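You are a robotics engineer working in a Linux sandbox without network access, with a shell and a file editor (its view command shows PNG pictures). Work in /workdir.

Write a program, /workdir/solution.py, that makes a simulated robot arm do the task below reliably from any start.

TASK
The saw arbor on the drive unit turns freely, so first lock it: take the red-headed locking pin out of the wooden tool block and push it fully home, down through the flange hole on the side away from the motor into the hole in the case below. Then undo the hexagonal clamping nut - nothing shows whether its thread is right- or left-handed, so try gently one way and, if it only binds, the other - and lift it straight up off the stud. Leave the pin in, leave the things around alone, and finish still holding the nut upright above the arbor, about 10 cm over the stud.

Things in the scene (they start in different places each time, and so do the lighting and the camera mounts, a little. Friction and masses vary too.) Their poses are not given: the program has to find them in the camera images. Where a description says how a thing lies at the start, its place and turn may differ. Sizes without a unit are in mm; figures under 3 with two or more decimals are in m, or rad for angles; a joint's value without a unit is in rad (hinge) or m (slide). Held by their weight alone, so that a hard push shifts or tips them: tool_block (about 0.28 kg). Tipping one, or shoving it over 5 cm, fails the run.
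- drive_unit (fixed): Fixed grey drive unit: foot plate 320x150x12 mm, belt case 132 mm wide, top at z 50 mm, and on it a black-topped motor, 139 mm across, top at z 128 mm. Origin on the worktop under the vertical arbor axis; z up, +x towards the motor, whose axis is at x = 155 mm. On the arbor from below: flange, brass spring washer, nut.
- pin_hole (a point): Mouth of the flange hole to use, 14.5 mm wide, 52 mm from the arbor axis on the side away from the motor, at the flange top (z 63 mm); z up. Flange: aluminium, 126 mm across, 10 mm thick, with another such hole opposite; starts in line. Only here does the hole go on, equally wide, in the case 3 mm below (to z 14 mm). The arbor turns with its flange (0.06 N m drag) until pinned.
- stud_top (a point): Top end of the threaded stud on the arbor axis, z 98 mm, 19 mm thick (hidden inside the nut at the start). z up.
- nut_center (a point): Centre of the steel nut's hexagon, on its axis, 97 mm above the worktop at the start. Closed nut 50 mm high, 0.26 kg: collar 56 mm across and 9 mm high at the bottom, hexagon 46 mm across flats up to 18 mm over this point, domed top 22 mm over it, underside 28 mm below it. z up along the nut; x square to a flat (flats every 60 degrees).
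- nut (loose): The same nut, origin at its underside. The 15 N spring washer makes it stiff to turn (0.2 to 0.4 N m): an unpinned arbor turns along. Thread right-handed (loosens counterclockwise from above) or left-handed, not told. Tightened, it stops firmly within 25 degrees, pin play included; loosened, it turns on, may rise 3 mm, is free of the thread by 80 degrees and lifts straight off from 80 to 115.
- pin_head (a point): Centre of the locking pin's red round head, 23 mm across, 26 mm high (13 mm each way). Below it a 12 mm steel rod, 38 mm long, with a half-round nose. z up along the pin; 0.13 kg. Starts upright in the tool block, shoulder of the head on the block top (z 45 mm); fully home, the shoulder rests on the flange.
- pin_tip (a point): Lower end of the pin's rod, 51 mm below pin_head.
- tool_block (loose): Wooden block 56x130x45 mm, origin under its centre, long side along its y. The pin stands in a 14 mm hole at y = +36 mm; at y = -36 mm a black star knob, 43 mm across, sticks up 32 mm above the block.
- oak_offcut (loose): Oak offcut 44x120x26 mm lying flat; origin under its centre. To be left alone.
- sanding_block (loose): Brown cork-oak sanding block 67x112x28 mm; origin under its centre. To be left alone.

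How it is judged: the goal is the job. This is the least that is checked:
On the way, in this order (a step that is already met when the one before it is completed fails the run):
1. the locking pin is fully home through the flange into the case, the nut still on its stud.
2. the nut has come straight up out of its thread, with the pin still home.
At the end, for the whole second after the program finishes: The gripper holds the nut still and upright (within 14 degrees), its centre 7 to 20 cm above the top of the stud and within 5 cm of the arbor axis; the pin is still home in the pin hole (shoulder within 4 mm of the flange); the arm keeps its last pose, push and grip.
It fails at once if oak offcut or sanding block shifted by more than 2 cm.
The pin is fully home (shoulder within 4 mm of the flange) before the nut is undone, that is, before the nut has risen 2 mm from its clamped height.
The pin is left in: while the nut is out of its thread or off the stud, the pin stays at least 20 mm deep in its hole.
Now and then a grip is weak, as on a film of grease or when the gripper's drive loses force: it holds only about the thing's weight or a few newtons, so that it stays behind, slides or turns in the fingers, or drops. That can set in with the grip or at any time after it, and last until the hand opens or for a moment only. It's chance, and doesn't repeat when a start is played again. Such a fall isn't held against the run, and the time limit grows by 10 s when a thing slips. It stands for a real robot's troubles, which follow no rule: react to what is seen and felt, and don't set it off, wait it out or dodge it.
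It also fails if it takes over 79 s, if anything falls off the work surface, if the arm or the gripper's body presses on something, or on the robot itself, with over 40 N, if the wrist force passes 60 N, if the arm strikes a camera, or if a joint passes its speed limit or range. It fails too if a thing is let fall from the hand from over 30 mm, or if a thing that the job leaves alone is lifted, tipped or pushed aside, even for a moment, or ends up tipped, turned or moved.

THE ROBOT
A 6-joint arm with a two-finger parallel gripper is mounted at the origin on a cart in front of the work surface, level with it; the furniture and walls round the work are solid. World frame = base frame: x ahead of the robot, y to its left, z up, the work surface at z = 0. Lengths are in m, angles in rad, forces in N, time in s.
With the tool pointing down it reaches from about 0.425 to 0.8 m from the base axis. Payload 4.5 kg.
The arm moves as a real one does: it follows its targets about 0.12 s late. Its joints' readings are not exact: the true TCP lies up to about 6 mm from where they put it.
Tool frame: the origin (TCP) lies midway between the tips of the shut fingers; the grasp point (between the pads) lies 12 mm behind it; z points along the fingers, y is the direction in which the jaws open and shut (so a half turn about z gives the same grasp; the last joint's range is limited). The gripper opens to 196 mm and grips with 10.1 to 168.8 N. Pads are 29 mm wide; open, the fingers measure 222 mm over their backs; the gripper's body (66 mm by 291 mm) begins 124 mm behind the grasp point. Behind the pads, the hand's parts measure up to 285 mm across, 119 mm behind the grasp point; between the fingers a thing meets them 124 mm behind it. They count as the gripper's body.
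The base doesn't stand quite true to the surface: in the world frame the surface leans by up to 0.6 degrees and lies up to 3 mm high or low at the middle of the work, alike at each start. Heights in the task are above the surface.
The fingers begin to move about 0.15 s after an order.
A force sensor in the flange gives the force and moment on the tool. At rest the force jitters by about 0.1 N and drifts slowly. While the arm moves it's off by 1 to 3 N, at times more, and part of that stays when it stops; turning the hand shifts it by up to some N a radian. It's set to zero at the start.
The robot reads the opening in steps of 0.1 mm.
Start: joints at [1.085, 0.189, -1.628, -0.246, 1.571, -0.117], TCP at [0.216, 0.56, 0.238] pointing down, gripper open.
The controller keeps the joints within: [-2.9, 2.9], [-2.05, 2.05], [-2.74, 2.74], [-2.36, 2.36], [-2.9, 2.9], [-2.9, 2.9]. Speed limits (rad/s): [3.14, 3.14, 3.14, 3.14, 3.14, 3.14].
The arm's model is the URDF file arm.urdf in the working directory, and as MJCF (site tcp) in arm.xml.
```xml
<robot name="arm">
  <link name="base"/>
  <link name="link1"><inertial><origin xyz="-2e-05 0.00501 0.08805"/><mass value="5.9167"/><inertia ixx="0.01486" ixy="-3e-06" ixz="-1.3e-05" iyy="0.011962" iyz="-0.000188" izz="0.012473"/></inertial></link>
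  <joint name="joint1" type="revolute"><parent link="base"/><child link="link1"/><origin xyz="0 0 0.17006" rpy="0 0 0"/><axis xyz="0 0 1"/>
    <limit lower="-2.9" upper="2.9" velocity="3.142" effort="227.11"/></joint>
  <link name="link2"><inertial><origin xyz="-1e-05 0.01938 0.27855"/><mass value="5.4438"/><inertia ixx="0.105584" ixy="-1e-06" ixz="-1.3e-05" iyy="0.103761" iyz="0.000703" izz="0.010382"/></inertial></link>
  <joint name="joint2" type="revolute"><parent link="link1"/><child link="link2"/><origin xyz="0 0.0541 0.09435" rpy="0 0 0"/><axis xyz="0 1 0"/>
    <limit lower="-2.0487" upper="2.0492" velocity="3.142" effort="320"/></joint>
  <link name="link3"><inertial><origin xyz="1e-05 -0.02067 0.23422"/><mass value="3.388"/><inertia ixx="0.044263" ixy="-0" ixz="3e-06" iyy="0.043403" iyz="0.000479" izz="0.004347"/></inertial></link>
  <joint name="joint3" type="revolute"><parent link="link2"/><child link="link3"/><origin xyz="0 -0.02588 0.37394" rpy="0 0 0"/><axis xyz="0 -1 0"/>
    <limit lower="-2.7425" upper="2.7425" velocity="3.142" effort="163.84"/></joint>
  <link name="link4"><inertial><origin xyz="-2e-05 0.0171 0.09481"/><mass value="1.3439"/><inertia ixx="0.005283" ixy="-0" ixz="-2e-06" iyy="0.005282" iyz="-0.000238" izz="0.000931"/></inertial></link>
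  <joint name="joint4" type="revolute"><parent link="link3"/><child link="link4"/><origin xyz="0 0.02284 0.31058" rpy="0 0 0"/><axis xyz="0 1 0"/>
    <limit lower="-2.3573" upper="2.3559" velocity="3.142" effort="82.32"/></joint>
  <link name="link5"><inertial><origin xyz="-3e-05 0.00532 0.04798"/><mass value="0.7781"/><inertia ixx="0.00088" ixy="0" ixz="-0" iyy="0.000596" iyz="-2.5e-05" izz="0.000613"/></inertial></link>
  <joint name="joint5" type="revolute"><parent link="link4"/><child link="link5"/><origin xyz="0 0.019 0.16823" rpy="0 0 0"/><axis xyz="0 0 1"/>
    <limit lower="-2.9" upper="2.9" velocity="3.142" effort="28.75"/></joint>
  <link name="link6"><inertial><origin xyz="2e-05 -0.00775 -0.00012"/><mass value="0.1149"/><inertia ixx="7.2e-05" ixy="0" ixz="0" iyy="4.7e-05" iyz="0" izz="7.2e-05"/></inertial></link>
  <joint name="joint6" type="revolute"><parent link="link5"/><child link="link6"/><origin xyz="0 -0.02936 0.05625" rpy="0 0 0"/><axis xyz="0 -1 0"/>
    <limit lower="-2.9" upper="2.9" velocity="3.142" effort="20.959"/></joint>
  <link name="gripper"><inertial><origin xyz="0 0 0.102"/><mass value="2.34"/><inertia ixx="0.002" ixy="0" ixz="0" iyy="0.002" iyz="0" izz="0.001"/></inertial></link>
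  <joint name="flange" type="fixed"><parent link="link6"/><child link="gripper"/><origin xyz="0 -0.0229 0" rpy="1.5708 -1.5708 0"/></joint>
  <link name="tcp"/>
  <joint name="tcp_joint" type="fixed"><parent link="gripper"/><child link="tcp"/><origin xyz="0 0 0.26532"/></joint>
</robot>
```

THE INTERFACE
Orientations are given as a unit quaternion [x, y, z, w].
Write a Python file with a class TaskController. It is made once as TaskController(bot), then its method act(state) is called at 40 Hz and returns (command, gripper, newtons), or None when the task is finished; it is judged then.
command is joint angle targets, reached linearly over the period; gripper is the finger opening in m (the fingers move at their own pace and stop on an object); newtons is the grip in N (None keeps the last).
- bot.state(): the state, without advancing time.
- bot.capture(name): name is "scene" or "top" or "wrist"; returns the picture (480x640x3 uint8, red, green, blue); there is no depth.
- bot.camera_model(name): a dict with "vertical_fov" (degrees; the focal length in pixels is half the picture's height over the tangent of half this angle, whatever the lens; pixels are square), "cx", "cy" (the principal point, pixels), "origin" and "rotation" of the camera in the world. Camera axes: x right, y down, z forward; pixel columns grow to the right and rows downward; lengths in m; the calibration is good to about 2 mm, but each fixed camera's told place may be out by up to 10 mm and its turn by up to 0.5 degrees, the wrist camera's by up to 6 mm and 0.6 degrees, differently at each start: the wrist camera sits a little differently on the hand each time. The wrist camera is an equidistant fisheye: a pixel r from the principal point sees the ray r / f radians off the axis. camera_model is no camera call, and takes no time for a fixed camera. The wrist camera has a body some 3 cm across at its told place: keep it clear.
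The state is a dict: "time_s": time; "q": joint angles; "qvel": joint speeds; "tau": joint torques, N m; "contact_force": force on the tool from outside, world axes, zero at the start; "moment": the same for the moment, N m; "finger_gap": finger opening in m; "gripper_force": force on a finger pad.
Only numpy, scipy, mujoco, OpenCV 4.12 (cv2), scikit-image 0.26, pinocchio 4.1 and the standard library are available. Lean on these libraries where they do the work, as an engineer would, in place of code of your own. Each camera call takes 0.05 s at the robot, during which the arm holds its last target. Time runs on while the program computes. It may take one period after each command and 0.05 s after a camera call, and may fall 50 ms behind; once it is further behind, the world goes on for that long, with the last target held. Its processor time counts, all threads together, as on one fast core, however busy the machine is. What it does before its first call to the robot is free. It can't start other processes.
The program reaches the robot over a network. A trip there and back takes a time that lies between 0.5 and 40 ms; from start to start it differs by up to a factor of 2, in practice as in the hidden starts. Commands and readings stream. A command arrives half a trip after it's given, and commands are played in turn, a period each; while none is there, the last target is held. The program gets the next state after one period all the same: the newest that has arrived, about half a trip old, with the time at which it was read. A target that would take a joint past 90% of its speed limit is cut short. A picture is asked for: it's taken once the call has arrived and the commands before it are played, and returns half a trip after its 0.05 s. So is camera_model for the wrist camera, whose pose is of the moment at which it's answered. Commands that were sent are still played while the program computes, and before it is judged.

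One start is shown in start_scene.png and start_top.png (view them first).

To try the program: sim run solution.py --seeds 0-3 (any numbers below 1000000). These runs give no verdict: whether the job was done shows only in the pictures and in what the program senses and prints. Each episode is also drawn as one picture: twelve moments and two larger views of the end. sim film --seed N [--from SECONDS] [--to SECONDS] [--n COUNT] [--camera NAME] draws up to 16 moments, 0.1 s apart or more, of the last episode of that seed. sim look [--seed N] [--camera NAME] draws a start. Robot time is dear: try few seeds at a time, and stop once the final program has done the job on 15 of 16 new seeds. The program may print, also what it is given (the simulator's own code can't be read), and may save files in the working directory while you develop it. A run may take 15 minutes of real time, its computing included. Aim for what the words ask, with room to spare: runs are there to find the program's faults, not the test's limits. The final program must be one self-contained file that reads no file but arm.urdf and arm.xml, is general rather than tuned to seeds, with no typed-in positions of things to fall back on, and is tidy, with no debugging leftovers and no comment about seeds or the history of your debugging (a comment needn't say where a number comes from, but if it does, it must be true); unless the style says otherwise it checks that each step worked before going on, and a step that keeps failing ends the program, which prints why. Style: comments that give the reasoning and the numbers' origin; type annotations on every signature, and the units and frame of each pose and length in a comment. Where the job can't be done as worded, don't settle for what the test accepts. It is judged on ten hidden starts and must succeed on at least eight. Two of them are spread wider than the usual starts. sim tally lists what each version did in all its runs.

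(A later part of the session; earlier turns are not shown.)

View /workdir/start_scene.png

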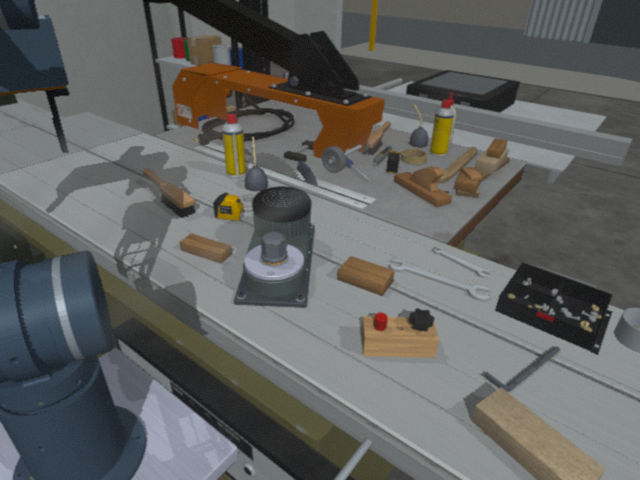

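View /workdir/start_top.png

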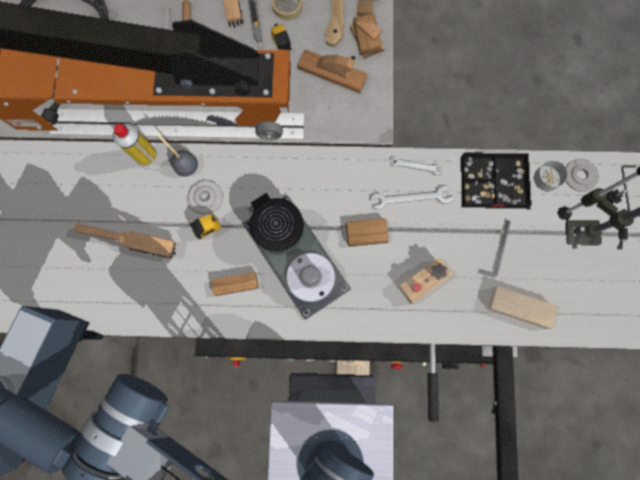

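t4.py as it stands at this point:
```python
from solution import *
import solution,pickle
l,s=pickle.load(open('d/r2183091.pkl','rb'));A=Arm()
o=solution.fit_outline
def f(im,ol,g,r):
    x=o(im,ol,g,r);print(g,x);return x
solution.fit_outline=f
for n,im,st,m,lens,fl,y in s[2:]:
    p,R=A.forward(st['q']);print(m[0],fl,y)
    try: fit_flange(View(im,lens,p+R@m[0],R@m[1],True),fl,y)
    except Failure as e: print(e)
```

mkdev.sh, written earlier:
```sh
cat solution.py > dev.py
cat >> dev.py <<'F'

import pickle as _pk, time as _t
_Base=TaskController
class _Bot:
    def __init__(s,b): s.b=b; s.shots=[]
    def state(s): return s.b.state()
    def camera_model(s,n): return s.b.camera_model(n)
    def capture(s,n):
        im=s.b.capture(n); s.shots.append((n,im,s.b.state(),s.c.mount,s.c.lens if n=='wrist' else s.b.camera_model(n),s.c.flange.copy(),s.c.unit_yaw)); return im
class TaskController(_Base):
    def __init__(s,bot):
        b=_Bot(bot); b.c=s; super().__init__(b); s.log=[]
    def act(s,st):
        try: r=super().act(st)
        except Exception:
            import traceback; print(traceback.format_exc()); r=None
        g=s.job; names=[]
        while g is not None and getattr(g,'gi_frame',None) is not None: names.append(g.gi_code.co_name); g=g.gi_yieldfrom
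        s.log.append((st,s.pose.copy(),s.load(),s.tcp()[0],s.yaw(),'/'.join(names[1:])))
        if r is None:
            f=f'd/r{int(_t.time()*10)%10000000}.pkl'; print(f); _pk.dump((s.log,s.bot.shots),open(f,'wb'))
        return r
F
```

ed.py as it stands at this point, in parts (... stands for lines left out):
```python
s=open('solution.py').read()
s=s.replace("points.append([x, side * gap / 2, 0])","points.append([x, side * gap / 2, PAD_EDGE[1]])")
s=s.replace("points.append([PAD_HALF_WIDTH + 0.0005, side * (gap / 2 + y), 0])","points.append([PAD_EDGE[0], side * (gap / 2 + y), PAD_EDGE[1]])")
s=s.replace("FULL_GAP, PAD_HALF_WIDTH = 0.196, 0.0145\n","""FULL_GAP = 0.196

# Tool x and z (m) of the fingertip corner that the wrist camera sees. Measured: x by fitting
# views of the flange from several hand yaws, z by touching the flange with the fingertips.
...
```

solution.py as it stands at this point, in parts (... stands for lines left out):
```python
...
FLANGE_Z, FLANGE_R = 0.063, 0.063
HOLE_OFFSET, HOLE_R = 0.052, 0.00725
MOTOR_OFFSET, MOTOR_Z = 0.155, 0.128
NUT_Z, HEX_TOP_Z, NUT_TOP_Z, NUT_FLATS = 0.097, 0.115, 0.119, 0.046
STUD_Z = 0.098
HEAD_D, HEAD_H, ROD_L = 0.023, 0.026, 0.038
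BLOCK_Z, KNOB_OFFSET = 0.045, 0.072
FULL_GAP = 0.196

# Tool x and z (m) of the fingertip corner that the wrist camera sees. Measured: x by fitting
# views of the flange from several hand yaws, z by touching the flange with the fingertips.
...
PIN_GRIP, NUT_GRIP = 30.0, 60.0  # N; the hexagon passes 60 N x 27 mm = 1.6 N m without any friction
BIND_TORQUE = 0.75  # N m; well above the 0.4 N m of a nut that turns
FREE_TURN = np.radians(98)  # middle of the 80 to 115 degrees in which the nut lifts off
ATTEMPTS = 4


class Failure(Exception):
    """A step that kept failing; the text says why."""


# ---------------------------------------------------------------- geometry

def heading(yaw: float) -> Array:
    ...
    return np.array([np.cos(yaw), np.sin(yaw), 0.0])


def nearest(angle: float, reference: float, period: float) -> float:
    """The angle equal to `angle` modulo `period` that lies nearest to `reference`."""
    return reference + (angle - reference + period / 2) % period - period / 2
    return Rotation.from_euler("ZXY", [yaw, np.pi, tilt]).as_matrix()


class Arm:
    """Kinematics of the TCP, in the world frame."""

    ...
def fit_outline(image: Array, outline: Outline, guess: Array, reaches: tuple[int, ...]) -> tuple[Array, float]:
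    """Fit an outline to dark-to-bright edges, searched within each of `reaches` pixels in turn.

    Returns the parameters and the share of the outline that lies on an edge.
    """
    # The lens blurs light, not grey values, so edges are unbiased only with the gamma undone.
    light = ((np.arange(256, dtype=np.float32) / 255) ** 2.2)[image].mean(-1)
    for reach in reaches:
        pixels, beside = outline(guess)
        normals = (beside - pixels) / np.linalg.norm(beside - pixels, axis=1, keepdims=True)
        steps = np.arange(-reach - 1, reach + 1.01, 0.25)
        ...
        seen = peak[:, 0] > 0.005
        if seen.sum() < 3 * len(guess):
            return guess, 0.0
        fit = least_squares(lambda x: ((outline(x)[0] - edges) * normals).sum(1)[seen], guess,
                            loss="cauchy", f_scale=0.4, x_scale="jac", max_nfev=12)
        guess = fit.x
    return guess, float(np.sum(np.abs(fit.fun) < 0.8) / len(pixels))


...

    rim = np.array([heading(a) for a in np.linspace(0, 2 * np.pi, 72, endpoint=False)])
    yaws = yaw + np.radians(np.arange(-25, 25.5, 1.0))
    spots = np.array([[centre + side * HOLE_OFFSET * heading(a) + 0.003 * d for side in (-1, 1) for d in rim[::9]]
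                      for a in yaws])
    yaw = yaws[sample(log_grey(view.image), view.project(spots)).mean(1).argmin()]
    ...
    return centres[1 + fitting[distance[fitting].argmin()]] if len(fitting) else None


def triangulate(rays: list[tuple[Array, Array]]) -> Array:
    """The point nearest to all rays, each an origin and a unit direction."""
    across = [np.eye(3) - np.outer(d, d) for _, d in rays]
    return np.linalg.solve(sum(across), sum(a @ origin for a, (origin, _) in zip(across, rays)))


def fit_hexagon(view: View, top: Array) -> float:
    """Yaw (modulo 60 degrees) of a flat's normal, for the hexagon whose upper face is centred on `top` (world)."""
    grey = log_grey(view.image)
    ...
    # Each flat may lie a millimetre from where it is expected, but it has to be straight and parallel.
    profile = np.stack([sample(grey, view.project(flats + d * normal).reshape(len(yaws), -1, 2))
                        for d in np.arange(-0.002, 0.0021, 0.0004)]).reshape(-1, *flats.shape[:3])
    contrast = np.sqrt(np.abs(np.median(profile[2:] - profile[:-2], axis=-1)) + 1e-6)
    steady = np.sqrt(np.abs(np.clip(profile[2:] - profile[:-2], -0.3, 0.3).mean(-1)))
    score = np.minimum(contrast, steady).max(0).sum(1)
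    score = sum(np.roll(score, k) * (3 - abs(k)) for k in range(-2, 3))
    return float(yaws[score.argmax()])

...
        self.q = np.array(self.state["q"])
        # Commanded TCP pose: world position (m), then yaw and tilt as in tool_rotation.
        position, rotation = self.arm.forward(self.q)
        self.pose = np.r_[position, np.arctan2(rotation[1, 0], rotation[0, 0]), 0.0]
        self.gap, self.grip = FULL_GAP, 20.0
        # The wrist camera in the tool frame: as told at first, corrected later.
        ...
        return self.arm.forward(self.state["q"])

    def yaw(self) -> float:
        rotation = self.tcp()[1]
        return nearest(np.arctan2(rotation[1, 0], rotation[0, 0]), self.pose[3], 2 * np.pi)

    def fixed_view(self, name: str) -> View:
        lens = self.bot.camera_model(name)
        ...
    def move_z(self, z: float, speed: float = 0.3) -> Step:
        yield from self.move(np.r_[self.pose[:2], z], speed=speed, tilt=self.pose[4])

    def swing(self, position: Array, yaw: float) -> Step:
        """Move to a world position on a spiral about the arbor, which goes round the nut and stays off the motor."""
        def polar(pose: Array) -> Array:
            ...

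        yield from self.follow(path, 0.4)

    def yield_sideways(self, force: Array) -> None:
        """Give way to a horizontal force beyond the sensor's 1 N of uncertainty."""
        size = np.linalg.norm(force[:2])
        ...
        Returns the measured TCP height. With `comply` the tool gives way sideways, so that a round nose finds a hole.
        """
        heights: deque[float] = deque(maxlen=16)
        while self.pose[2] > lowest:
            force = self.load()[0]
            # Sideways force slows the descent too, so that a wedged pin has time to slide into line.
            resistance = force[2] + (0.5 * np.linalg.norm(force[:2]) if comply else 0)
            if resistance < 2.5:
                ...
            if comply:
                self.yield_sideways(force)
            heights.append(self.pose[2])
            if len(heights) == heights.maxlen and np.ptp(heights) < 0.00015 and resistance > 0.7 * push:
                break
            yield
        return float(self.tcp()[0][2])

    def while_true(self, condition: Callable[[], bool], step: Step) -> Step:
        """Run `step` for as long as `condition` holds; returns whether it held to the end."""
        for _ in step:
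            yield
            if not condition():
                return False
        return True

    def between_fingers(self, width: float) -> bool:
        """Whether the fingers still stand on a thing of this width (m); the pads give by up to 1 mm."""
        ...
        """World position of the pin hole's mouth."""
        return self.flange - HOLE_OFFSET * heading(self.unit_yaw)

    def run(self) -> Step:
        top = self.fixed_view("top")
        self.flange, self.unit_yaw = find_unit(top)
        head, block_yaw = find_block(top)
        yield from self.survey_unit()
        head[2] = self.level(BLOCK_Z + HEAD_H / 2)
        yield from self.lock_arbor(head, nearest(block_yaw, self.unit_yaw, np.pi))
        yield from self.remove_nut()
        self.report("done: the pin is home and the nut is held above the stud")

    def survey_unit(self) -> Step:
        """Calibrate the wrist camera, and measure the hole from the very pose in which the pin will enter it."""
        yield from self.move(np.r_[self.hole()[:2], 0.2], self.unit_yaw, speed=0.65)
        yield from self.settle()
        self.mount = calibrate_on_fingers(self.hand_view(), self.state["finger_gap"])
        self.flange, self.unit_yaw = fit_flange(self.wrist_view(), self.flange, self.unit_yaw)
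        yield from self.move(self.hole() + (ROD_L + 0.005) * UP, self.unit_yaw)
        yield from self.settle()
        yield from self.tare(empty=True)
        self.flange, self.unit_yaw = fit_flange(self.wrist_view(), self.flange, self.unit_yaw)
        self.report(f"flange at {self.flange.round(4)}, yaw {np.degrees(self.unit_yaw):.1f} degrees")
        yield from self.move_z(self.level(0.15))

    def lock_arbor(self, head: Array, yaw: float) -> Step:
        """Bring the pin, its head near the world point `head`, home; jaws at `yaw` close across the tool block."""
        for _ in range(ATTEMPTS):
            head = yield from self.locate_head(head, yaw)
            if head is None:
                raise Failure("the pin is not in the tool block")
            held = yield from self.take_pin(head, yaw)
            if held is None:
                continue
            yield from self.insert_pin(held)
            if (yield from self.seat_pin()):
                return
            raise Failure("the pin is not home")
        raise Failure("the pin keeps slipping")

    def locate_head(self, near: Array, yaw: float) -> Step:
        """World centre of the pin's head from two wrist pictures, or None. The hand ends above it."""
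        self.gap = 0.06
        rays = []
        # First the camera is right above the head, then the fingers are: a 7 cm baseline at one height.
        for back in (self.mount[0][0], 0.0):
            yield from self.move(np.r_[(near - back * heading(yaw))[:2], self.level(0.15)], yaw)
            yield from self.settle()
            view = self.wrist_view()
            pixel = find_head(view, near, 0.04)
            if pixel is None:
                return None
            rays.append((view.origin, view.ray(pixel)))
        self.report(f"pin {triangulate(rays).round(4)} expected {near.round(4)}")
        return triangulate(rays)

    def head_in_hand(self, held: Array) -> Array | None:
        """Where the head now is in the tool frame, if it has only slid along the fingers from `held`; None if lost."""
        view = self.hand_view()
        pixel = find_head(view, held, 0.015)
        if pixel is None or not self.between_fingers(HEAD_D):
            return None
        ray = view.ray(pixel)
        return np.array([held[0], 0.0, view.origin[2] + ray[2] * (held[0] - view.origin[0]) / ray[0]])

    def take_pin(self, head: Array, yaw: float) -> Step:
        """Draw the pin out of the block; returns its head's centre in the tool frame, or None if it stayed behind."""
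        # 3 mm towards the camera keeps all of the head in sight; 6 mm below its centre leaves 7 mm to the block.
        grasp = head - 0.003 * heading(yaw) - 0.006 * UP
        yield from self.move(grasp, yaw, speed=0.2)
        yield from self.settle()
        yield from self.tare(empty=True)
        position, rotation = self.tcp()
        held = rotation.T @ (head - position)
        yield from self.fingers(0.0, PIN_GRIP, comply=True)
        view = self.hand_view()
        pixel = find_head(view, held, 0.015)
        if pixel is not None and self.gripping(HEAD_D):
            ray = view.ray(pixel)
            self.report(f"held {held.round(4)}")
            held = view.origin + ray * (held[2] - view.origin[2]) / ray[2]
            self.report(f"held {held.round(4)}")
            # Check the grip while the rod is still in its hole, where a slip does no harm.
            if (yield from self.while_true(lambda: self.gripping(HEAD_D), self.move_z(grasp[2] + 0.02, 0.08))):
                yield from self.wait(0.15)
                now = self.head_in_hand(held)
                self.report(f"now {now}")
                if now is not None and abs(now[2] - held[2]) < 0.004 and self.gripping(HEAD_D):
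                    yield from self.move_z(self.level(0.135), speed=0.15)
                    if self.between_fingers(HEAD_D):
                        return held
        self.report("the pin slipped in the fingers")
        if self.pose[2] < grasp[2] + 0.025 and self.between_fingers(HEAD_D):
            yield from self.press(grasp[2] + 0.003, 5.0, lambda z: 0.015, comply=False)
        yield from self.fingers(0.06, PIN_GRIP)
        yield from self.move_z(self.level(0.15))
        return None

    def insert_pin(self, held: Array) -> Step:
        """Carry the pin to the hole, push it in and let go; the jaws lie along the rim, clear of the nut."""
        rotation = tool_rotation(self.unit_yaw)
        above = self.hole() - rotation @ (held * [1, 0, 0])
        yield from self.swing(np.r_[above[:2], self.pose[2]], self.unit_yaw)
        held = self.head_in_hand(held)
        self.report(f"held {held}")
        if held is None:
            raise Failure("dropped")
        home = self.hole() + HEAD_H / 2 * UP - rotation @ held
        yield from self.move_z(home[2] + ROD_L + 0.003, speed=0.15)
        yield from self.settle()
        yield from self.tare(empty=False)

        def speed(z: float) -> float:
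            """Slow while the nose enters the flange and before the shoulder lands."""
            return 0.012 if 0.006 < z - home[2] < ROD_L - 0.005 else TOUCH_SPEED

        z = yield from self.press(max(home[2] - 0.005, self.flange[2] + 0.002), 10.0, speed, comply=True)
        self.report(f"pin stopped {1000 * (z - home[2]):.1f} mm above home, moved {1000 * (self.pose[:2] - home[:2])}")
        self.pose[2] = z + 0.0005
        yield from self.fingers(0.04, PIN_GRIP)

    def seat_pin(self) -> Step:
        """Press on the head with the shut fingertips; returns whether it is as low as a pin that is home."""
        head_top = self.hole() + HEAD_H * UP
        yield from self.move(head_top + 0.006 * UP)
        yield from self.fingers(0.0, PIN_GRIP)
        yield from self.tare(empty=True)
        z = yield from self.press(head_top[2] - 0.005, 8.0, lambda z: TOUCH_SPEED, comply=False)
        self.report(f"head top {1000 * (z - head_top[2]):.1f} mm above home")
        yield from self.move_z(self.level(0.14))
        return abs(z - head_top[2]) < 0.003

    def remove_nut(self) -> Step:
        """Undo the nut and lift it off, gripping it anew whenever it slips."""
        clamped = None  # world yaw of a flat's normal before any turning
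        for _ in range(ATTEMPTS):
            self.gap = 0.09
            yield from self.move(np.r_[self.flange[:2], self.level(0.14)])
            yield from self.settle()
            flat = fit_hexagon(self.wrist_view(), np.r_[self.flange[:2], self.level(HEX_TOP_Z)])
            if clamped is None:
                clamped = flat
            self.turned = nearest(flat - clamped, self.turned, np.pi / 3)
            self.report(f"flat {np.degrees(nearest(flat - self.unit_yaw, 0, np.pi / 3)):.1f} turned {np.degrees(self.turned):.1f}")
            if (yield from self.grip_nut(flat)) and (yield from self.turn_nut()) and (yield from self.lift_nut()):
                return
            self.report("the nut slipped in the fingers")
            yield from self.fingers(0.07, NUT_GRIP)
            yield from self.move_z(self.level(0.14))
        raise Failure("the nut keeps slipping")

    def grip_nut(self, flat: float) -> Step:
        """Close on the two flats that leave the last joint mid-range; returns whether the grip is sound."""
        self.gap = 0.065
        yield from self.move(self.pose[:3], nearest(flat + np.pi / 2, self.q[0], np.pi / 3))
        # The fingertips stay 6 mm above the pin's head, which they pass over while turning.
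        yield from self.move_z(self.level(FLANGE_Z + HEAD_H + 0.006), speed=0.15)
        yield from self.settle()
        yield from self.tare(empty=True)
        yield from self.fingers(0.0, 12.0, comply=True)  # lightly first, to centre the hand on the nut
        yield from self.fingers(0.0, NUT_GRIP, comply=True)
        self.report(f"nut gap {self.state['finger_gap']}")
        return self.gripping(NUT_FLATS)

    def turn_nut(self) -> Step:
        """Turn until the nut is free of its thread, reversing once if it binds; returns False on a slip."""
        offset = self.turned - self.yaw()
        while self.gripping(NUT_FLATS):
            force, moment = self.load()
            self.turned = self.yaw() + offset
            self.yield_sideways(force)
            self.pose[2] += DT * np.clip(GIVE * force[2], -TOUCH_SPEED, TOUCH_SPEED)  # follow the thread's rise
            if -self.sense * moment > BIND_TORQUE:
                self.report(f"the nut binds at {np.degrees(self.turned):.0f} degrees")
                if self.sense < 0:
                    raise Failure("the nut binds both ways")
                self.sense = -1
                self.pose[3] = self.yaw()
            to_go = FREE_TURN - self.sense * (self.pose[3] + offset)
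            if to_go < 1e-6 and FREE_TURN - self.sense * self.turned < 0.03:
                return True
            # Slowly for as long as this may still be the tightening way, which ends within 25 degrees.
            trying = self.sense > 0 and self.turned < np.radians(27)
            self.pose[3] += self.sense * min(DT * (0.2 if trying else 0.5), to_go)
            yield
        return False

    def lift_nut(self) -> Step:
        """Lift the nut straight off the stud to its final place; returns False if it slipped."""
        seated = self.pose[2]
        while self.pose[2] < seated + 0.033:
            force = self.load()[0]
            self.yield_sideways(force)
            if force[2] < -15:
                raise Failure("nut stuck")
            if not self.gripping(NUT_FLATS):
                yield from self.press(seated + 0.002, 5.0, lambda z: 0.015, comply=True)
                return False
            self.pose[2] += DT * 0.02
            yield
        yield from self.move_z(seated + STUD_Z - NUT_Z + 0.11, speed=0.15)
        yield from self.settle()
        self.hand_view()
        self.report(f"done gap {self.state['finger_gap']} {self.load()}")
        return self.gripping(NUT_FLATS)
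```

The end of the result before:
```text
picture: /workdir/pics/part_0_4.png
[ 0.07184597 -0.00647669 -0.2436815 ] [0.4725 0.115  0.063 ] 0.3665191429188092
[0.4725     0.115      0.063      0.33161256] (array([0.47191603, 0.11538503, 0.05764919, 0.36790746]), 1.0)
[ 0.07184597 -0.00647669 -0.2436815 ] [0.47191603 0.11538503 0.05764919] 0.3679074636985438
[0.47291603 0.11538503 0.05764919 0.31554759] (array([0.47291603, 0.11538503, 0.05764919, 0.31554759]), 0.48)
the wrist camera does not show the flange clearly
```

View /workdir/pics/part_0_4.png

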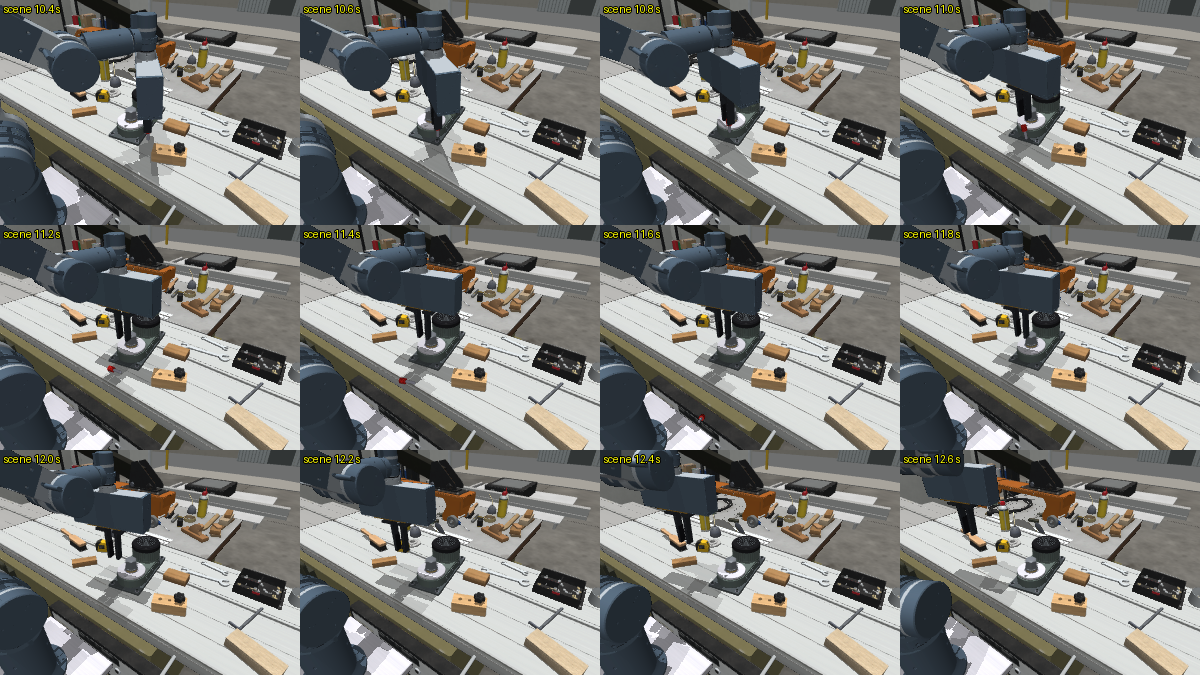

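```bash
cd /workdir; cat > t5.py <<'E'
from solution import *
np.set_printoptions(precision=2,suppress=True)
A=Arm()
def go(p,yaw,tilt):
    q=np.array([1.085, 0.189, -1.628, -0.246, 1.571, -0.117]); a=np.array([.216,.56,.238,1.2,0]); b=np.r_[p,yaw,tilt]; m=np.array([.55,0,.25,yaw,0])
    try:
        for s,e in((a,m),(m,b)):
            for u in np.linspace(0,1,40): x=s+u*(e-s); q=A.inverse(x[:3],tool_rotation(*x[3:]),q)
    except Failure as f: return f
    return q
for r in (.3,.34,.38,.425,.75,.8,.83): print(r,go([r,0,0],0,0),go([r,0,.15],0,0),go([r,0,.25],0,0))
for r in (.42,.6,.75,.8):
  for t in(-.785,.785): print(r,t,go([r,0,.14],1.57,t),go([r,0,.07],1.57,t))
print(tool_rotation(0,.5))
E
python3 t5.py
```

```text
0.3 the arm cannot reach [0.34 0.   0.04] [-0.24 -0.66 -2.53 -0.3   1.57 -0.24] [-0.24 -0.71 -2.22  0.06  1.57 -0.24]
0.34 the arm cannot reach [0.36 0.   0.03] [-0.21 -0.49 -2.48 -0.42  1.57 -0.21] [-0.21 -0.57 -2.18 -0.04  1.57 -0.21]
0.38 [-0.19  0.27 -2.71 -1.42  1.57 -0.19] [-0.19 -0.34 -2.41 -0.5   1.57 -0.19] [-0.19 -0.44 -2.12 -0.11  1.57 -0.19]
0.425 [-0.17  0.32 -2.57 -1.33  1.57 -0.17] [-0.17 -0.19 -2.31 -0.56  1.57 -0.17] [-0.17 -0.3  -2.05 -0.17  1.57 -0.17]
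0.75 [-0.09  0.85 -1.4  -0.68  1.57 -0.09] [-0.09  0.65 -1.23 -0.31  1.57 -0.09] [-0.09  0.6  -0.99 -0.02  1.57 -0.09]
0.8 [-0.09  0.96 -1.15 -0.54  1.57 -0.09] [-0.09  0.8  -0.96 -0.19  1.57 -0.09] [-0.09  0.78 -0.66  0.12  1.57 -0.09]
0.83 [-0.08  1.04 -0.98 -0.45  1.57 -0.08] [-0.08  0.9  -0.76 -0.09  1.57 -0.08] [-0.08  0.95 -0.34  0.28  1.57 -0.08]
0.42 -0.785 [ 0.34  0.06 -2.22 -0.38  0.84 -1.1 ] [ 0.34  0.24 -2.33 -0.67  0.84 -1.1 ]
0.42 0.785 [-0.64  0.03 -2.08  0.    2.17 -2.38] [-0.64  0.17 -2.21 -0.27  2.17 -2.38]
0.6 -0.785 [ 0.25  0.46 -1.73 -0.38  0.82 -1.23] [ 0.25  0.59 -1.8  -0.58  0.82 -1.23]
0.6 0.785 [-0.47  0.44 -1.63 -0.07  2.25 -2.19] [-0.47  0.54 -1.72 -0.27  2.25 -2.19]
0.75 -0.785 [ 0.2   0.81 -1.14 -0.18  0.81 -1.29] [ 0.2   0.9  -1.21 -0.34  0.81 -1.29]
0.75 0.785 [-0.38  0.8  -1.03  0.09  2.29 -2.08] [-0.38  0.88 -1.13 -0.08  2.29 -2.08]
0.8 -0.785 [ 0.19  0.96 -0.85 -0.05  0.8  -1.31] [ 0.19  1.03 -0.93 -0.21  0.8  -1.31]
0.8 0.785 [-0.36  0.97 -0.73  0.21  2.29 -2.06] [-0.36  1.02 -0.85  0.04  2.29 -2.06]
[[ 0.88 -0.    0.48]
 [ 0.   -1.   -0.  ]
 [ 0.48  0.   -0.88]]
```

```bash
cd /workdir; cat > ed.py <<'E'
s=open('solution.py').read()
def rep(a,b):
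    global s
    assert s.count(a)==1,(s.count(a),a); s=s.replace(a,b)
def cut(a,b,new):
    global s
    i=s.index(a); j=s.index(b,i) if b else len(s); s=s[:i]+new+s[j:]
rep("""        fit = least_squares(lambda x: ((outline(x)[0] - edges) * normals).sum(1)[seen], guess,
                            loss="cauchy", f_scale=0.4, x_scale="jac", max_nfev=12)
        guess = fit.x
""","""        # Steps are sought in units of about a pixel; what counts as a stray edge tightens with the reach.
        fit = least_squares(lambda step: ((outline(guess + step * unit)[0] - edges) * normals).sum(1)[seen],
                            np.zeros(4), loss="cauchy", f_scale=reach / 4, ftol=1e-3, max_nfev=15)
        guess = guess + fit.x * unit
""")
rep("""    for reach in reaches:
""","""    unit = np.array([0.001, 0.001, 0.001, 0.01])
    for reach in reaches:
""")
rep("""    Returns the parameters and the share""","""    The parameters are three lengths (m) and an angle. Returns them and the share""")
rep("+ 0.003 * d for side in (-1, 1) for d in rim[::9]]","+ 0.005 * d for side in (-1, 1) for d in rim[::9]]")
rep("def fit_hexagon(",'''def fit_rod(view: View, head: Array) -> float:
    """Yaw from head to nose of a lying pin whose head is centred on `head` (world).

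    The red head's outline gives the angle to a quarter turn; the rod's two edges tell the quarters apart.
    """
    yaws = np.radians(np.arange(0, 360, 2.0))
    along = np.array([heading(a) for a in yaws])[:, None]
    across = np.cross(UP, along)
    corners = np.concatenate([0.0115 * i * along + 0.01 * j * across for i in (-1, 1) for j in (-1, 1)], axis=1)
    red = sample(redness(view.image), view.project(head + corners)).mean(1)
    grey = log_grey(view.image)
    rod = head + np.linspace(0.018, 0.043, 14)[:, None] * along
    profile = np.array([np.median(sample(grey, view.project(rod + d * across)), axis=1)
                        for d in np.arange(-0.008, 0.0081, 0.001)])
    contrast = np.abs(profile[2:] - profile[:-2])
    edges = np.sqrt(contrast[:4].max(0) * contrast[-4:].max(0))
    return float(yaws[(edges * np.maximum(red, 0)).argmax()])


def washer_shows(view: View, centre: Array) -> bool:
    """Whether brass is seen about the world point `centre`, as it is once the nut has left the stud."""
    r, g, b = np.moveaxis(view.plan(centre - [0.02, 0.02, 0], (41, 41), 0.001), -1, 0)
    return bool(np.mean((np.minimum(r, g) - b) / (r + g + b + 30) > 0.1) > 0.2)


def fit_hexagon(''')
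rep("""    contrast = np.sqrt(np.abs(np.median(profile[2:] - profile[:-2], axis=-1)) + 1e-6)
    steady = np.sqrt(np.abs(np.clip(profile[2:] - profile[:-2], -0.3, 0.3).mean(-1)))
    score = np.minimum(contrast, steady).max(0).sum(1)
""","""    # Median, clip and root keep one strong shadow edge from outvoting several faint true ones.
    rise = profile[2:] - profile[:-2]
    contrast = np.minimum(np.abs(np.median(rise, axis=-1)), np.abs(np.clip(rise, -0.3, 0.3).mean(-1)))
    score = np.sqrt(contrast).max(0).sum(1)
""")
rep("ATTEMPTS = 4\n","""ATTEMPTS = 4

# The red patch of an upright head is centred this far (m) above the head's centre, as its dark side
# shows less than its top. Measured from where the shoulder lands on the flange.
RED_RISE = 0.004
CARRY_Z = 0.13  # TCP height (m) with the pin: its nose clears the flange even if the head slides 2 cm
LOOK_Z = 0.15  # TCP height (m) that clears everything on the unit
""")
rep("FULL_GAP = 0.196\n","FULL_GAP, PAD_HALF_WIDTH = 0.196, 0.0145\n")
rep("def nearest(",'''def bearing(point: Array) -> float:
    """Yaw of a world vector."""
    return float(np.arctan2(point[1], point[0]))


def nearest(''')
rep("np.r_[position, np.arctan2(rotation[1, 0], rotation[0, 0]), 0.0]","np.r_[position, bearing(rotation[:, 0]), 0.0]")
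rep("""        rotation = self.tcp()[1]
        return nearest(np.arctan2(rotation[1, 0], rotation[0, 0]), self.pose[3], 2 * np.pi)
""","""        \"\"\"Measured yaw of the tool.\"\"\"
        return nearest(bearing(self.tcp()[1][:, 0]), self.pose[3], 2 * np.pi)
""")
cut("    def swing(","    def yield_sideways",'''    def carry(self, position: Array, yaw: float) -> Step:
        """Move to a world position in a straight line, bent only to keep the pin hole's distance from the nut."""
        start, goal = self.pose.copy(), np.r_[position, yaw, 0.0]
        clearance = np.linalg.norm(goal[:2] - self.flange[:2])

        def path(u: float) -> Array:
            pose = start + u * (goal - start)
            outward = pose[:2] - self.flange[:2]
            pose[:2] = self.flange[:2] + outward * max(1.0, clearance / np.linalg.norm(outward))
            return pose

        yield from self.follow(path, 0.35)

''')
rep("""        while self.pose[2] > lowest:
            force = self.load()[0]
""","""        for _ in range(round(12 / DT)):
            force = self.load()[0]
""")
rep("""            if len(heights) == heights.maxlen and np.ptp(heights) < 0.00015 and resistance > 0.7 * push:
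""","""            stopped = len(heights) == heights.maxlen and np.ptp(heights) < 0.00015 and resistance > 0.7 * push
            if stopped or self.pose[2] < lowest:
""")
rep("""        return float(self.tcp()[0][2])

""",'''        return float(self.tcp()[0][2])

    def touch_down(self, highest: float, lowest: float, empty: bool) -> Step:
        """Feel for a surface that stops the TCP between two heights; returns the height, with the tool still there."""
        yield from self.move_z(highest + 0.015)
        yield from self.settle()
        yield from self.tare(empty)
        return (yield from self.press(lowest, 5.0, lambda z: 0.015 if z > highest else TOUCH_SPEED, comply=False))

''')
cut("    def run(",None,'''    def run(self) -> Step:
        top = self.fixed_view("top")
        self.flange, self.unit_yaw = find_unit(top)
        head, block_yaw = find_block(top)
        yield from self.survey_unit()
        yield from self.lock_arbor(head, nearest(block_yaw, self.unit_yaw, np.pi))
        yield from self.remove_nut()
        self.report("done: the pin is home and the nut is held above the stud")

    def survey_unit(self) -> Step:
        """Calibrate the wrist camera, then measure the hole from the very pose in which the pin will enter it.

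        The arm's position error is then the same when looking and when inserting, and drops out.
        """
        yield from self.move(np.r_[self.hole()[:2], 0.2], self.unit_yaw, speed=0.65)
        yield from self.settle()
        self.mount = calibrate_on_fingers(self.hand_view(), self.state["finger_gap"])
        self.flange, self.unit_yaw = fit_flange(self.wrist_view(), self.flange, self.unit_yaw)
        yield from self.move(self.hole() + (ROD_L + 0.005) * UP, self.unit_yaw)
        yield from self.settle()
        yield from self.tare(empty=True)
        self.flange, self.unit_yaw = fit_flange(self.wrist_view(), self.flange, self.unit_yaw)
        self.report(f"flange at {self.flange.round(4)} m, yaw {np.degrees(self.unit_yaw):.1f} degrees")
        yield from self.move_z(self.level(LOOK_Z))

    # ---- the pin

    def lock_arbor(self, head: Array, block_yaw: float) -> Step:
        """Bring the pin home from the block, where its head is near the world point `head`.

        After a slip the pin is looked for, and the work goes on from wherever it is.
        """
        head = np.r_[head[:2], self.level(BLOCK_Z + HEAD_H / 2)]
        socket = head - HEAD_H / 2 * UP  # world position of the mouth of the block's hole
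        for _ in range(ATTEMPTS + 1):
            if stands_in(head, socket):
                # With the tool's x along the block, the jaws close across it, clear of the knob.
                head = yield from self.sight_head(np.r_[head[:2], socket[2] + HEAD_H / 2], block_yaw)
                socket[:2] = head[:2]
                inserted = yield from self.transfer_pin(head, block_yaw)
            elif stands_in(head, self.hole()):
                inserted = yield from self.transfer_pin(head, self.unit_yaw)
            else:
                yield from self.stand_pin_up(head, socket)
                inserted = False
            head = self.hole() + HEAD_H / 2 * UP if inserted else (yield from self.search_head())
            if stands_in(head, self.hole()):
                head = yield from self.seat_pin(head, 0.005 if inserted else 0.01)
                proud = head[2] - HEAD_H / 2 - self.flange[2]
                self.report(f"the pin's shoulder is {1000 * proud:.1f} mm above the flange")
                if abs(proud) < 0.0025:
                    return
        raise Failure("the pin could not be brought home")

    def head_ray(self, near: Array, radius: float) -> tuple[Array, Array]:
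        """World origin and direction of the wrist camera's ray to the head, sought within `radius` of `near`."""
        view = self.wrist_view()
        pixel = find_head(view, near, radius)
        if pixel is None:
            raise Failure("the pin is not to be seen")
        return view.origin, view.ray(pixel)

    def sight_head(self, near: Array, yaw: float) -> Step:
        """World centre of an upright head whose height is known, seen from above it."""
        self.gap = 0.06
        yield from self.move(np.r_[near[:2], self.level(LOOK_Z)], yaw)
        yield from self.settle()
        return meet_plane(*self.head_ray(near, 0.04), 2, near[2] + RED_RISE) - RED_RISE * UP

    def search_head(self) -> Step:
        """World centre of the head of a pin lost somewhere below the hand: a wide look, then two close ones."""
        head = np.r_[self.pose[:2], self.level(HEAD_H)]
        # The camera is put to one side of the TCP, so that the hand need not come nearer to the base.
        yaw = nearest(bearing(head) + np.pi / 2, self.pose[3], np.pi)
        self.gap = 0.1
        yield from self.move_z(max(self.pose[2], self.level(LOOK_Z)))
        rays = []
        for height, back, radius in ((0.25, 0.07, 0.3), (LOOK_Z, 0.0, 0.05), (LOOK_Z, 0.09, 0.05)):
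            yield from self.move(np.r_[(head - back * heading(yaw))[:2], self.level(height)], yaw)
            yield from self.settle()
            rays.append(self.head_ray(head, radius))
            head = meet_plane(*rays[-1], 2, head[2])
        head = triangulate(rays[1:]) - RED_RISE / 2 * UP
        self.report(f"the pin's head is at {head.round(4)} m")
        return head

    def head_in_hand(self, near: Array, axis: int) -> Array | None:
        """The upright head's centre in the tool frame, taking coordinate `axis` from `near`; None if it is gone."""
        view = self.hand_view()
        pixel = find_head(view, near, 0.015)
        if pixel is None or not self.between_fingers(HEAD_D):
            return None
        red = near - RED_RISE * UP  # the tool's z points down
        return (meet_plane(view.origin, view.ray(pixel), axis, red[axis]) + RED_RISE * UP) * [1, 0, 1]

    def transfer_pin(self, head: Array, yaw: float) -> Step:
        """Take the upright pin by its head (world), push it into the flange and let go; returns whether it went in."""
        held = yield from self.draw_pin(head, yaw)
        if held is not None:
            # Over the hole the jaws lie along the rim, which keeps the pads 9 mm from the nut's collar.
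            above = self.hole() - tool_rotation(self.unit_yaw) @ held
            yield from self.while_true(lambda: self.between_fingers(HEAD_D),
                                       self.carry(np.r_[above[:2], self.pose[2]], self.unit_yaw))
            held = self.head_in_hand(held, 0)
        inserted = held is not None and (yield from self.push_in(self.hole(), held + NOSE * UP, ROD_L))
        if not inserted:
            self.report("the pin slipped in the fingers")
        yield from self.fingers(0.04, PIN_GRIP)
        return inserted

    def draw_pin(self, head: Array, yaw: float) -> Step:
        """Draw the pin up out of its hole; returns the head's centre in the tool frame, or None after a slip."""
        # 3 mm towards the camera keeps all of the head in sight; 6 mm below its centre leaves 7 mm to the block.
        grasp = head - 0.003 * heading(yaw) - 0.006 * UP
        self.gap = 0.05
        yield from self.move(np.r_[grasp[:2], self.pose[2]], yaw)
        yield from self.move_z(grasp[2], speed=0.25)
        yield from self.settle()
        yield from self.tare(empty=True)
        position, rotation = self.tcp()
        yield from self.fingers(0.0, PIN_GRIP, comply=True)
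        held = self.head_in_hand(rotation.T @ (head - position), 2)
        if held is None:
            return None
        # The grip is checked with the rod still half in its hole, where a slip can simply be undone.
        yield from self.while_true(lambda: self.gripping(HEAD_D), self.move_z(grasp[2] + 0.02, speed=0.08))
        yield from self.wait(0.1)
        now = self.head_in_hand(held, 0)
        if now is None or now[2] - held[2] > 0.004 or not self.gripping(HEAD_D):
            yield from self.while_true(lambda: self.between_fingers(HEAD_D),
                                       self.press(grasp[2] + 0.003, 5.0, lambda z: 0.012, comply=False))
            return None
        yield from self.move_z(max(self.pose[2], self.level(CARRY_Z)), speed=0.15)
        return held

    def push_in(self, mouth: Array, nose: Array, depth: float) -> Step:
        """Push the upright pin `depth` into the hole at `mouth` (world); `nose` is its tip in the tool frame.

        The round nose finds a hole up to some 4 mm off. If it lands beside the hole, a ring of places
        is tried. Returns False if the pin was lost on the way.
        """
        entry = mouth - tool_rotation(*self.pose[3:]) @ nose
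        # The fingertips stay above the mouth even if the pin has slid up between them.
        lowest = max(entry[2] - depth - 0.004, mouth[2] + 0.002)

        def speed(z: float) -> float:
            """Slow while the nose enters and before the shoulder can land."""
            return 0.012 if 0.004 < entry[2] - z < ROD_L - 0.006 else TOUCH_SPEED

        def descend(start: Array) -> Step:
            yield from self.move(start, speed=0.15, tilt=self.pose[4])
            yield from self.settle()
            yield from self.tare(empty=False)
            yield from self.press(lowest, 10.0, speed, comply=True)

        for offset in [np.zeros(3)] + [0.0055 * heading(k * np.pi / 3) for k in (0, 3, 1, 4, 2, 5)]:
            if not (yield from self.while_true(lambda: self.between_fingers(HEAD_D),
                                               descend(entry + offset + 0.004 * UP))):
                return False
            self.pose[2] = self.tcp()[0][2] + 0.0005  # take the push off
            reached = entry[2] - self.pose[2]
            self.report(f"the rod went in {1000 * reached:.1f} mm {1000*(self.pose[:2]-entry[:2])}")
            if reached > depth - 0.006:
                return True
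            yield from self.move_z(entry[2] + 0.004, speed=0.05)
        raise Failure("the pin does not go into the hole")

    def seat_pin(self, head: Array, margin: float) -> Step:
        """Press on the head, known to within `margin`, with the shut fingertips; returns its felt centre (world)."""
        top = np.r_[self.hole()[:2], max(head[2], self.flange[2] + HEAD_H / 2) + HEAD_H / 2]
        yield from self.move(np.r_[top[:2], max(self.pose[2], top[2] + margin)], self.unit_yaw)
        yield from self.move_z(top[2] + margin)
        yield from self.fingers(0.0, PIN_GRIP)
        yield from self.tare(empty=True)
        z = yield from self.press(self.flange[2] + HEAD_H - 0.005, 8.0, lambda z: TOUCH_SPEED, comply=False)
        yield from self.move_z(self.level(LOOK_Z))
        return np.r_[top[:2], z - HEAD_H / 2]

    def stand_pin_up(self, head: Array, socket: Array) -> Step:
        """Put a fallen pin, its head at `head`, back into the block's hole at `socket` (both world).

        The pin is gripped with the hand leaning 45 degrees, and stands when the hand leans the other way.
        There is seldom room to lean where it fell, so it is first laid on the motor, the highest flat place.
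        A further slip just ends this step; the caller looks for the pin again.
        """
        rod_yaw = fit_rod(self.wrist_view(), head)
        yaw = nearest(rod_yaw, bearing(head), np.pi)
        side = round(np.cos(rod_yaw - yaw))  # +1 if the nose points along the tool's x, else -1
        self.report(f"the pin lies with its nose at {np.degrees(rod_yaw):.0f} degrees")
        if not (yield from self.pick_lying(head, yaw, 0.0)):
            return
        yield from self.move_z(self.level(MOTOR_Z + 0.025))

        # Leaning across the line from the base needs no more reach than pointing down.
        motor = self.flange + MOTOR_OFFSET * heading(self.unit_yaw)
        head = np.r_[(motor - 0.025 * heading(bearing(motor)))[:2], self.level(MOTOR_Z) + HEAD_D / 2]
        yaw = nearest(bearing(head) + np.pi / 2, yaw, np.pi)
        if not (yield from self.while_true(lambda: self.between_fingers(HEAD_D),
                                           self.move(np.r_[head[:2], self.pose[2]], yaw))):
            return
        yield from self.touch_down(self.level(MOTOR_Z + 0.007), self.level(MOTOR_Z - 0.005), empty=False)
        yield from self.fingers(0.04, PIN_GRIP)
        yield from self.move_z(self.level(MOTOR_Z + 0.03))
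        lean = side * np.pi / 4
        if not (yield from self.pick_lying(head, yaw, lean)):
            return
        position, rotation = self.tcp()
        head[2] = position[2] - TIP_CLEARANCE - PAD_HALF_WIDTH * abs(np.sin(lean)) + HEAD_D / 2
        nose = rotation.T @ (head + NOSE * side * heading(yaw) - position)

        yield from self.move_z(self.level(MOTOR_Z + 0.03))
        yaw = nearest(bearing(socket) + np.pi / 2, yaw, np.pi)
        above = socket - tool_rotation(yaw, -lean) @ nose
        if (yield from self.while_true(lambda: self.between_fingers(HEAD_D),
                                       self.move(np.r_[above[:2], self.level(MOTOR_Z + 0.08)], yaw, tilt=-lean))):
            # 22 mm deep the leaning fingers are still clear of the block; the pin drops the last 12 mm.
            yield from self.push_in(socket, nose, 0.022)
        yield from self.fingers(0.045, PIN_GRIP)
        yield from self.move_z(self.level(LOOK_Z))

    def pick_lying(self, head: Array, yaw: float, tilt: float) -> Step:
        """Grip the head (world) of a pin that lies along `yaw`, having felt for the surface beneath it."""
        self.gap = 0.04
        # A leaning hand reaches past the head's centre, so that the head lies on the pads, and touches with a corner.
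        place = head + 0.014 * np.sin(tilt) * heading(yaw)
        touch = head[2] - HEAD_D / 2 + PAD_HALF_WIDTH * abs(np.sin(tilt))
        yield from self.move(np.r_[place[:2], self.pose[2]], yaw, tilt=tilt)
        z = yield from self.touch_down(touch + 0.008, touch - 0.008, empty=True)
        self.report(f"touch {1000*(z-touch):.1f}")
        yield from self.move_z(z + TIP_CLEARANCE)
        yield from self.fingers(0.0, PIN_GRIP)
        if self.gripping(HEAD_D):
            return True
        yield from self.fingers(0.04, PIN_GRIP)
        return False

    # ---- the nut

    def remove_nut(self) -> Step:
        """Undo the nut and lift it off, gripping it anew whenever it slips."""
        clamped = None  # world yaw of a flat's normal before any turning
        for _ in range(ATTEMPTS):
            self.gap = 0.09
            yield from self.move(np.r_[self.flange[:2], self.level(LOOK_Z)])
            yield from self.settle()
            view = self.wrist_view()
            if washer_shows(view, self.flange):
                raise Failure("the nut has fallen and is not on its stud")
            flat = fit_hexagon(view, np.r_[self.flange[:2], self.level(HEX_TOP_Z)])
            clamped = flat if clamped is None else clamped
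            # The picture gives the turn modulo 60 degrees; the hand's last count settles the rest.
            self.turned = nearest(flat - clamped, self.turned, np.pi / 3)
            self.report(f"flat {np.degrees(nearest(flat - self.unit_yaw, 0, np.pi / 3)):.1f} turned {np.degrees(self.turned):.1f}")
            if (yield from self.grip_nut(flat)) and (yield from self.turn_nut()) and (yield from self.lift_nut()):
                return
            self.report("the nut slipped or did not come free; gripping it anew")
            yield from self.fingers(0.07, NUT_GRIP)
            yield from self.move_z(self.level(LOOK_Z))
        raise Failure("the nut could not be taken off")

    def grip_nut(self, flat: float) -> Step:
        """Close on the two flats that leave the last joint mid-range; returns whether the grip is sound."""
        self.gap = 0.065
        yield from self.move(self.pose[:3], nearest(flat + np.pi / 2, self.q[0], np.pi / 3))
        # The fingertips stay 6 mm above the pin's head, which they pass while turning.
        yield from self.move_z(self.level(FLANGE_Z + HEAD_H + 0.006), speed=0.15)
        yield from self.settle()
        yield from self.tare(empty=True)
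        yield from self.fingers(0.0, 12.0, comply=True)  # lightly first, to centre the hand on the nut
        yield from self.fingers(0.0, NUT_GRIP, comply=True)
        return self.gripping(NUT_FLATS)

    def turn_nut(self) -> Step:
        """Turn until the nut is free of its thread, reversing once if it binds; returns False on a slip."""
        offset = self.turned - self.yaw()
        while self.gripping(NUT_FLATS):
            force, moment = self.load()
            self.turned = self.yaw() + offset
            self.yield_sideways(force)
            self.pose[2] += DT * np.clip(GIVE * force[2], -TOUCH_SPEED, TOUCH_SPEED)  # follow the thread's rise
            if -self.sense * moment > BIND_TORQUE:
                self.report(f"the nut binds after {np.degrees(self.turned):.0f} degrees")
                if self.sense < 0:
                    raise Failure("the nut binds both ways")
                self.sense = -1
                self.pose[3] = self.yaw()
            if abs(self.sense * FREE_TURN - self.turned) < 0.03:
                return True
            # Slowly (rad/s) for as long as this may still be the tightening way, which ends within 25 degrees.
            step = DT * (0.2 if self.sense > 0 and self.turned < np.radians(27) else 0.5)
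            self.pose[3] += np.clip(self.sense * FREE_TURN - offset - self.pose[3], -step, step)
            yield
        return False

    def lift_nut(self) -> Step:
        """Lift the nut straight off the stud to its final place. If the grip fails, put it back and return False."""
        seated = self.pose[2]
        clear = seated + 0.033  # the stud reaches 29 mm into the nut

        def lift() -> Step:
            while self.pose[2] < clear:
                self.yield_sideways(self.load()[0])
                self.pose[2] += DT * 0.02
                yield
            # The nut's centre ends 11 cm, and its underside 8 cm, over the stud.
            yield from self.move_z(seated + STUD_Z - NUT_Z + 0.11, speed=0.15)
            yield from self.settle()

        def put_back() -> Step:
            if self.pose[2] > clear:
                yield from self.move_z(clear, speed=0.15)
            yield from self.press(seated + 0.002, 5.0, lambda z: 0.012, comply=True)

        # The nut weighs 2.6 N, so a pull of 15 N means that it has caught.
        if (yield from self.while_true(lambda: self.gripping(NUT_FLATS) and self.load()[0][2] > -15, lift())):
            return True
        self.pose[2] = self.tcp()[0][2]
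        yield from self.while_true(lambda: self.between_fingers(NUT_FLATS), put_back())
        return False
''')
rep("def triangulate(",'''def meet_plane(origin: Array, direction: Array, axis: int, value: float) -> Array:
    """The point of a ray whose coordinate `axis` equals `value` (m)."""
    return origin + direction * (value - origin[axis]) / direction[axis]


def triangulate(''')
rep("class Arm:",'''def stands_in(head: Array, mouth: Array) -> bool:
    """Whether a head centred here belongs to a pin standing in the hole with this mouth (both world)."""
    return bool(np.linalg.norm((head - mouth)[:2]) < 0.008 and head[2] > mouth[2])


class Arm:''')
rep("BLOCK_Z, KNOB_OFFSET =","NOSE = HEAD_H / 2 + ROD_L  # from the head's centre to the pin's tip\nBLOCK_Z, KNOB_OFFSET =")
rep("LOOK_Z = 0.15 ","TIP_CLEARANCE = 0.0015  # m between the fingertips and the surface when gripping a lying pin\nLOOK_Z = 0.15 ")
rep("NUT_Z, HEX_TOP_Z, NUT_TOP_Z, NUT_FLATS = 0.097, 0.115, 0.119, 0.046","NUT_Z, HEX_TOP_Z, NUT_FLATS = 0.097, 0.115, 0.046")
open('solution.py','w').write(s)
E
python3 ed.py; python3 t4.py; sh mkdev.sh
cat > inj_probe.py <<'E'
class TaskController(TaskController):
    def push_in(s,mouth,nose,depth):
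        r=yield from super().push_in(mouth,nose,depth)
        yield from s.move_z(s.pose[2]+.004); c=s.pose[:3].copy()
        yield from s.settle(); yield from s.tare(False)
        out=[]
        for a in (0,np.pi,np.pi/2,-np.pi/2):
            d=heading(s.unit_yaw+a)
            while s.load()[0]@d>-3 and (s.pose[:3]-c)@d<.004: s.pose[:3]+=d*.002*DT; yield
            out.append((s.tcp()[0]-c)@d*1000); yield from s.move(c); yield from s.wait(.3)
        print('walls',np.round(out,2)); raise Failure('test')
E
cat dev.py inj_probe.py > f1.py; sim run f1.py --seeds 6; sim run f1.py --seeds 9-10
```

```text
[ 0.07184597 -0.00647669 -0.2436815 ] [0.4725 0.115  0.063 ] 0.3665191429188092
[0.4725     0.115      0.063      0.36651914] (array([0.47191676, 0.11538565, 0.05770266, 0.36793917]), 1.0)
[ 0.07184597 -0.00647669 -0.2436815 ] [0.47191603 0.11538503 0.05764919] 0.3679074636985438
[0.47291603 0.11538503 0.05764919 0.35045417] (array([0.47221292, 0.11556948, 0.05865243, 0.36765027]), 0.9292929292929293)
seed 6: ran (25.32 s, 0.11 s of it while the program computed)
  peaks (forces smoothed over 0.04 s; joint_speed as a share of its limit): {'wrist_N': 7.91, 'joint_speed': 0.64}
  printed:
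      3.2 s  flange at [0.4722 0.1156 0.0587] m, yaw 21.0 degrees
     16.9 s  the rod went in 37.4 mm [-0.03290347 -0.00508353]
    walls [1.51 1.86 1.35 1.56]
     24.0 s  giving up: test
    d/r2188263.pkl
seed 6 drawn, picture: /workdir/pics/film_16_6.png
1 run
seed 9: ran (26.59 s, 0.1 s of it while the program computed)
  peaks (forces smoothed over 0.04 s; joint_speed as a share of its limit): {'wrist_N': 7.01, 'joint_speed': 0.67}
  printed:
      3.6 s  flange at [0.5813 0.0499 0.0582] m, yaw 34.7 degrees
     18.2 s  the rod went in 36.1 mm [-0.08131952  0.0033918 ]
    walls [1.08 2.32 1.49 1.46]
     25.3 s  giving up: test
    d/r2188669.pkl
seed 10: ran (25.98 s, 0.09 s of it while the program computed)
  peaks (forces smoothed over 0.04 s; joint_speed as a share of its limit): {'wrist_N': 7.61, 'joint_speed': 0.55}
  printed:
      3.5 s  flange at [0.48   0.0088 0.0586] m, yaw 13.1 degrees
     17.5 s  the rod went in 36.4 mm [-0.04822603  0.00348359]
    walls [1.93 1.5  1.31 1.6 ]
     24.7 s  giving up: test
    d/r2188645.pkl
seed 9 drawn, picture: /workdir/pics/film_18_9.png
seed 10 drawn, picture: /workdir/pics/film_18_10.png
2 run
```

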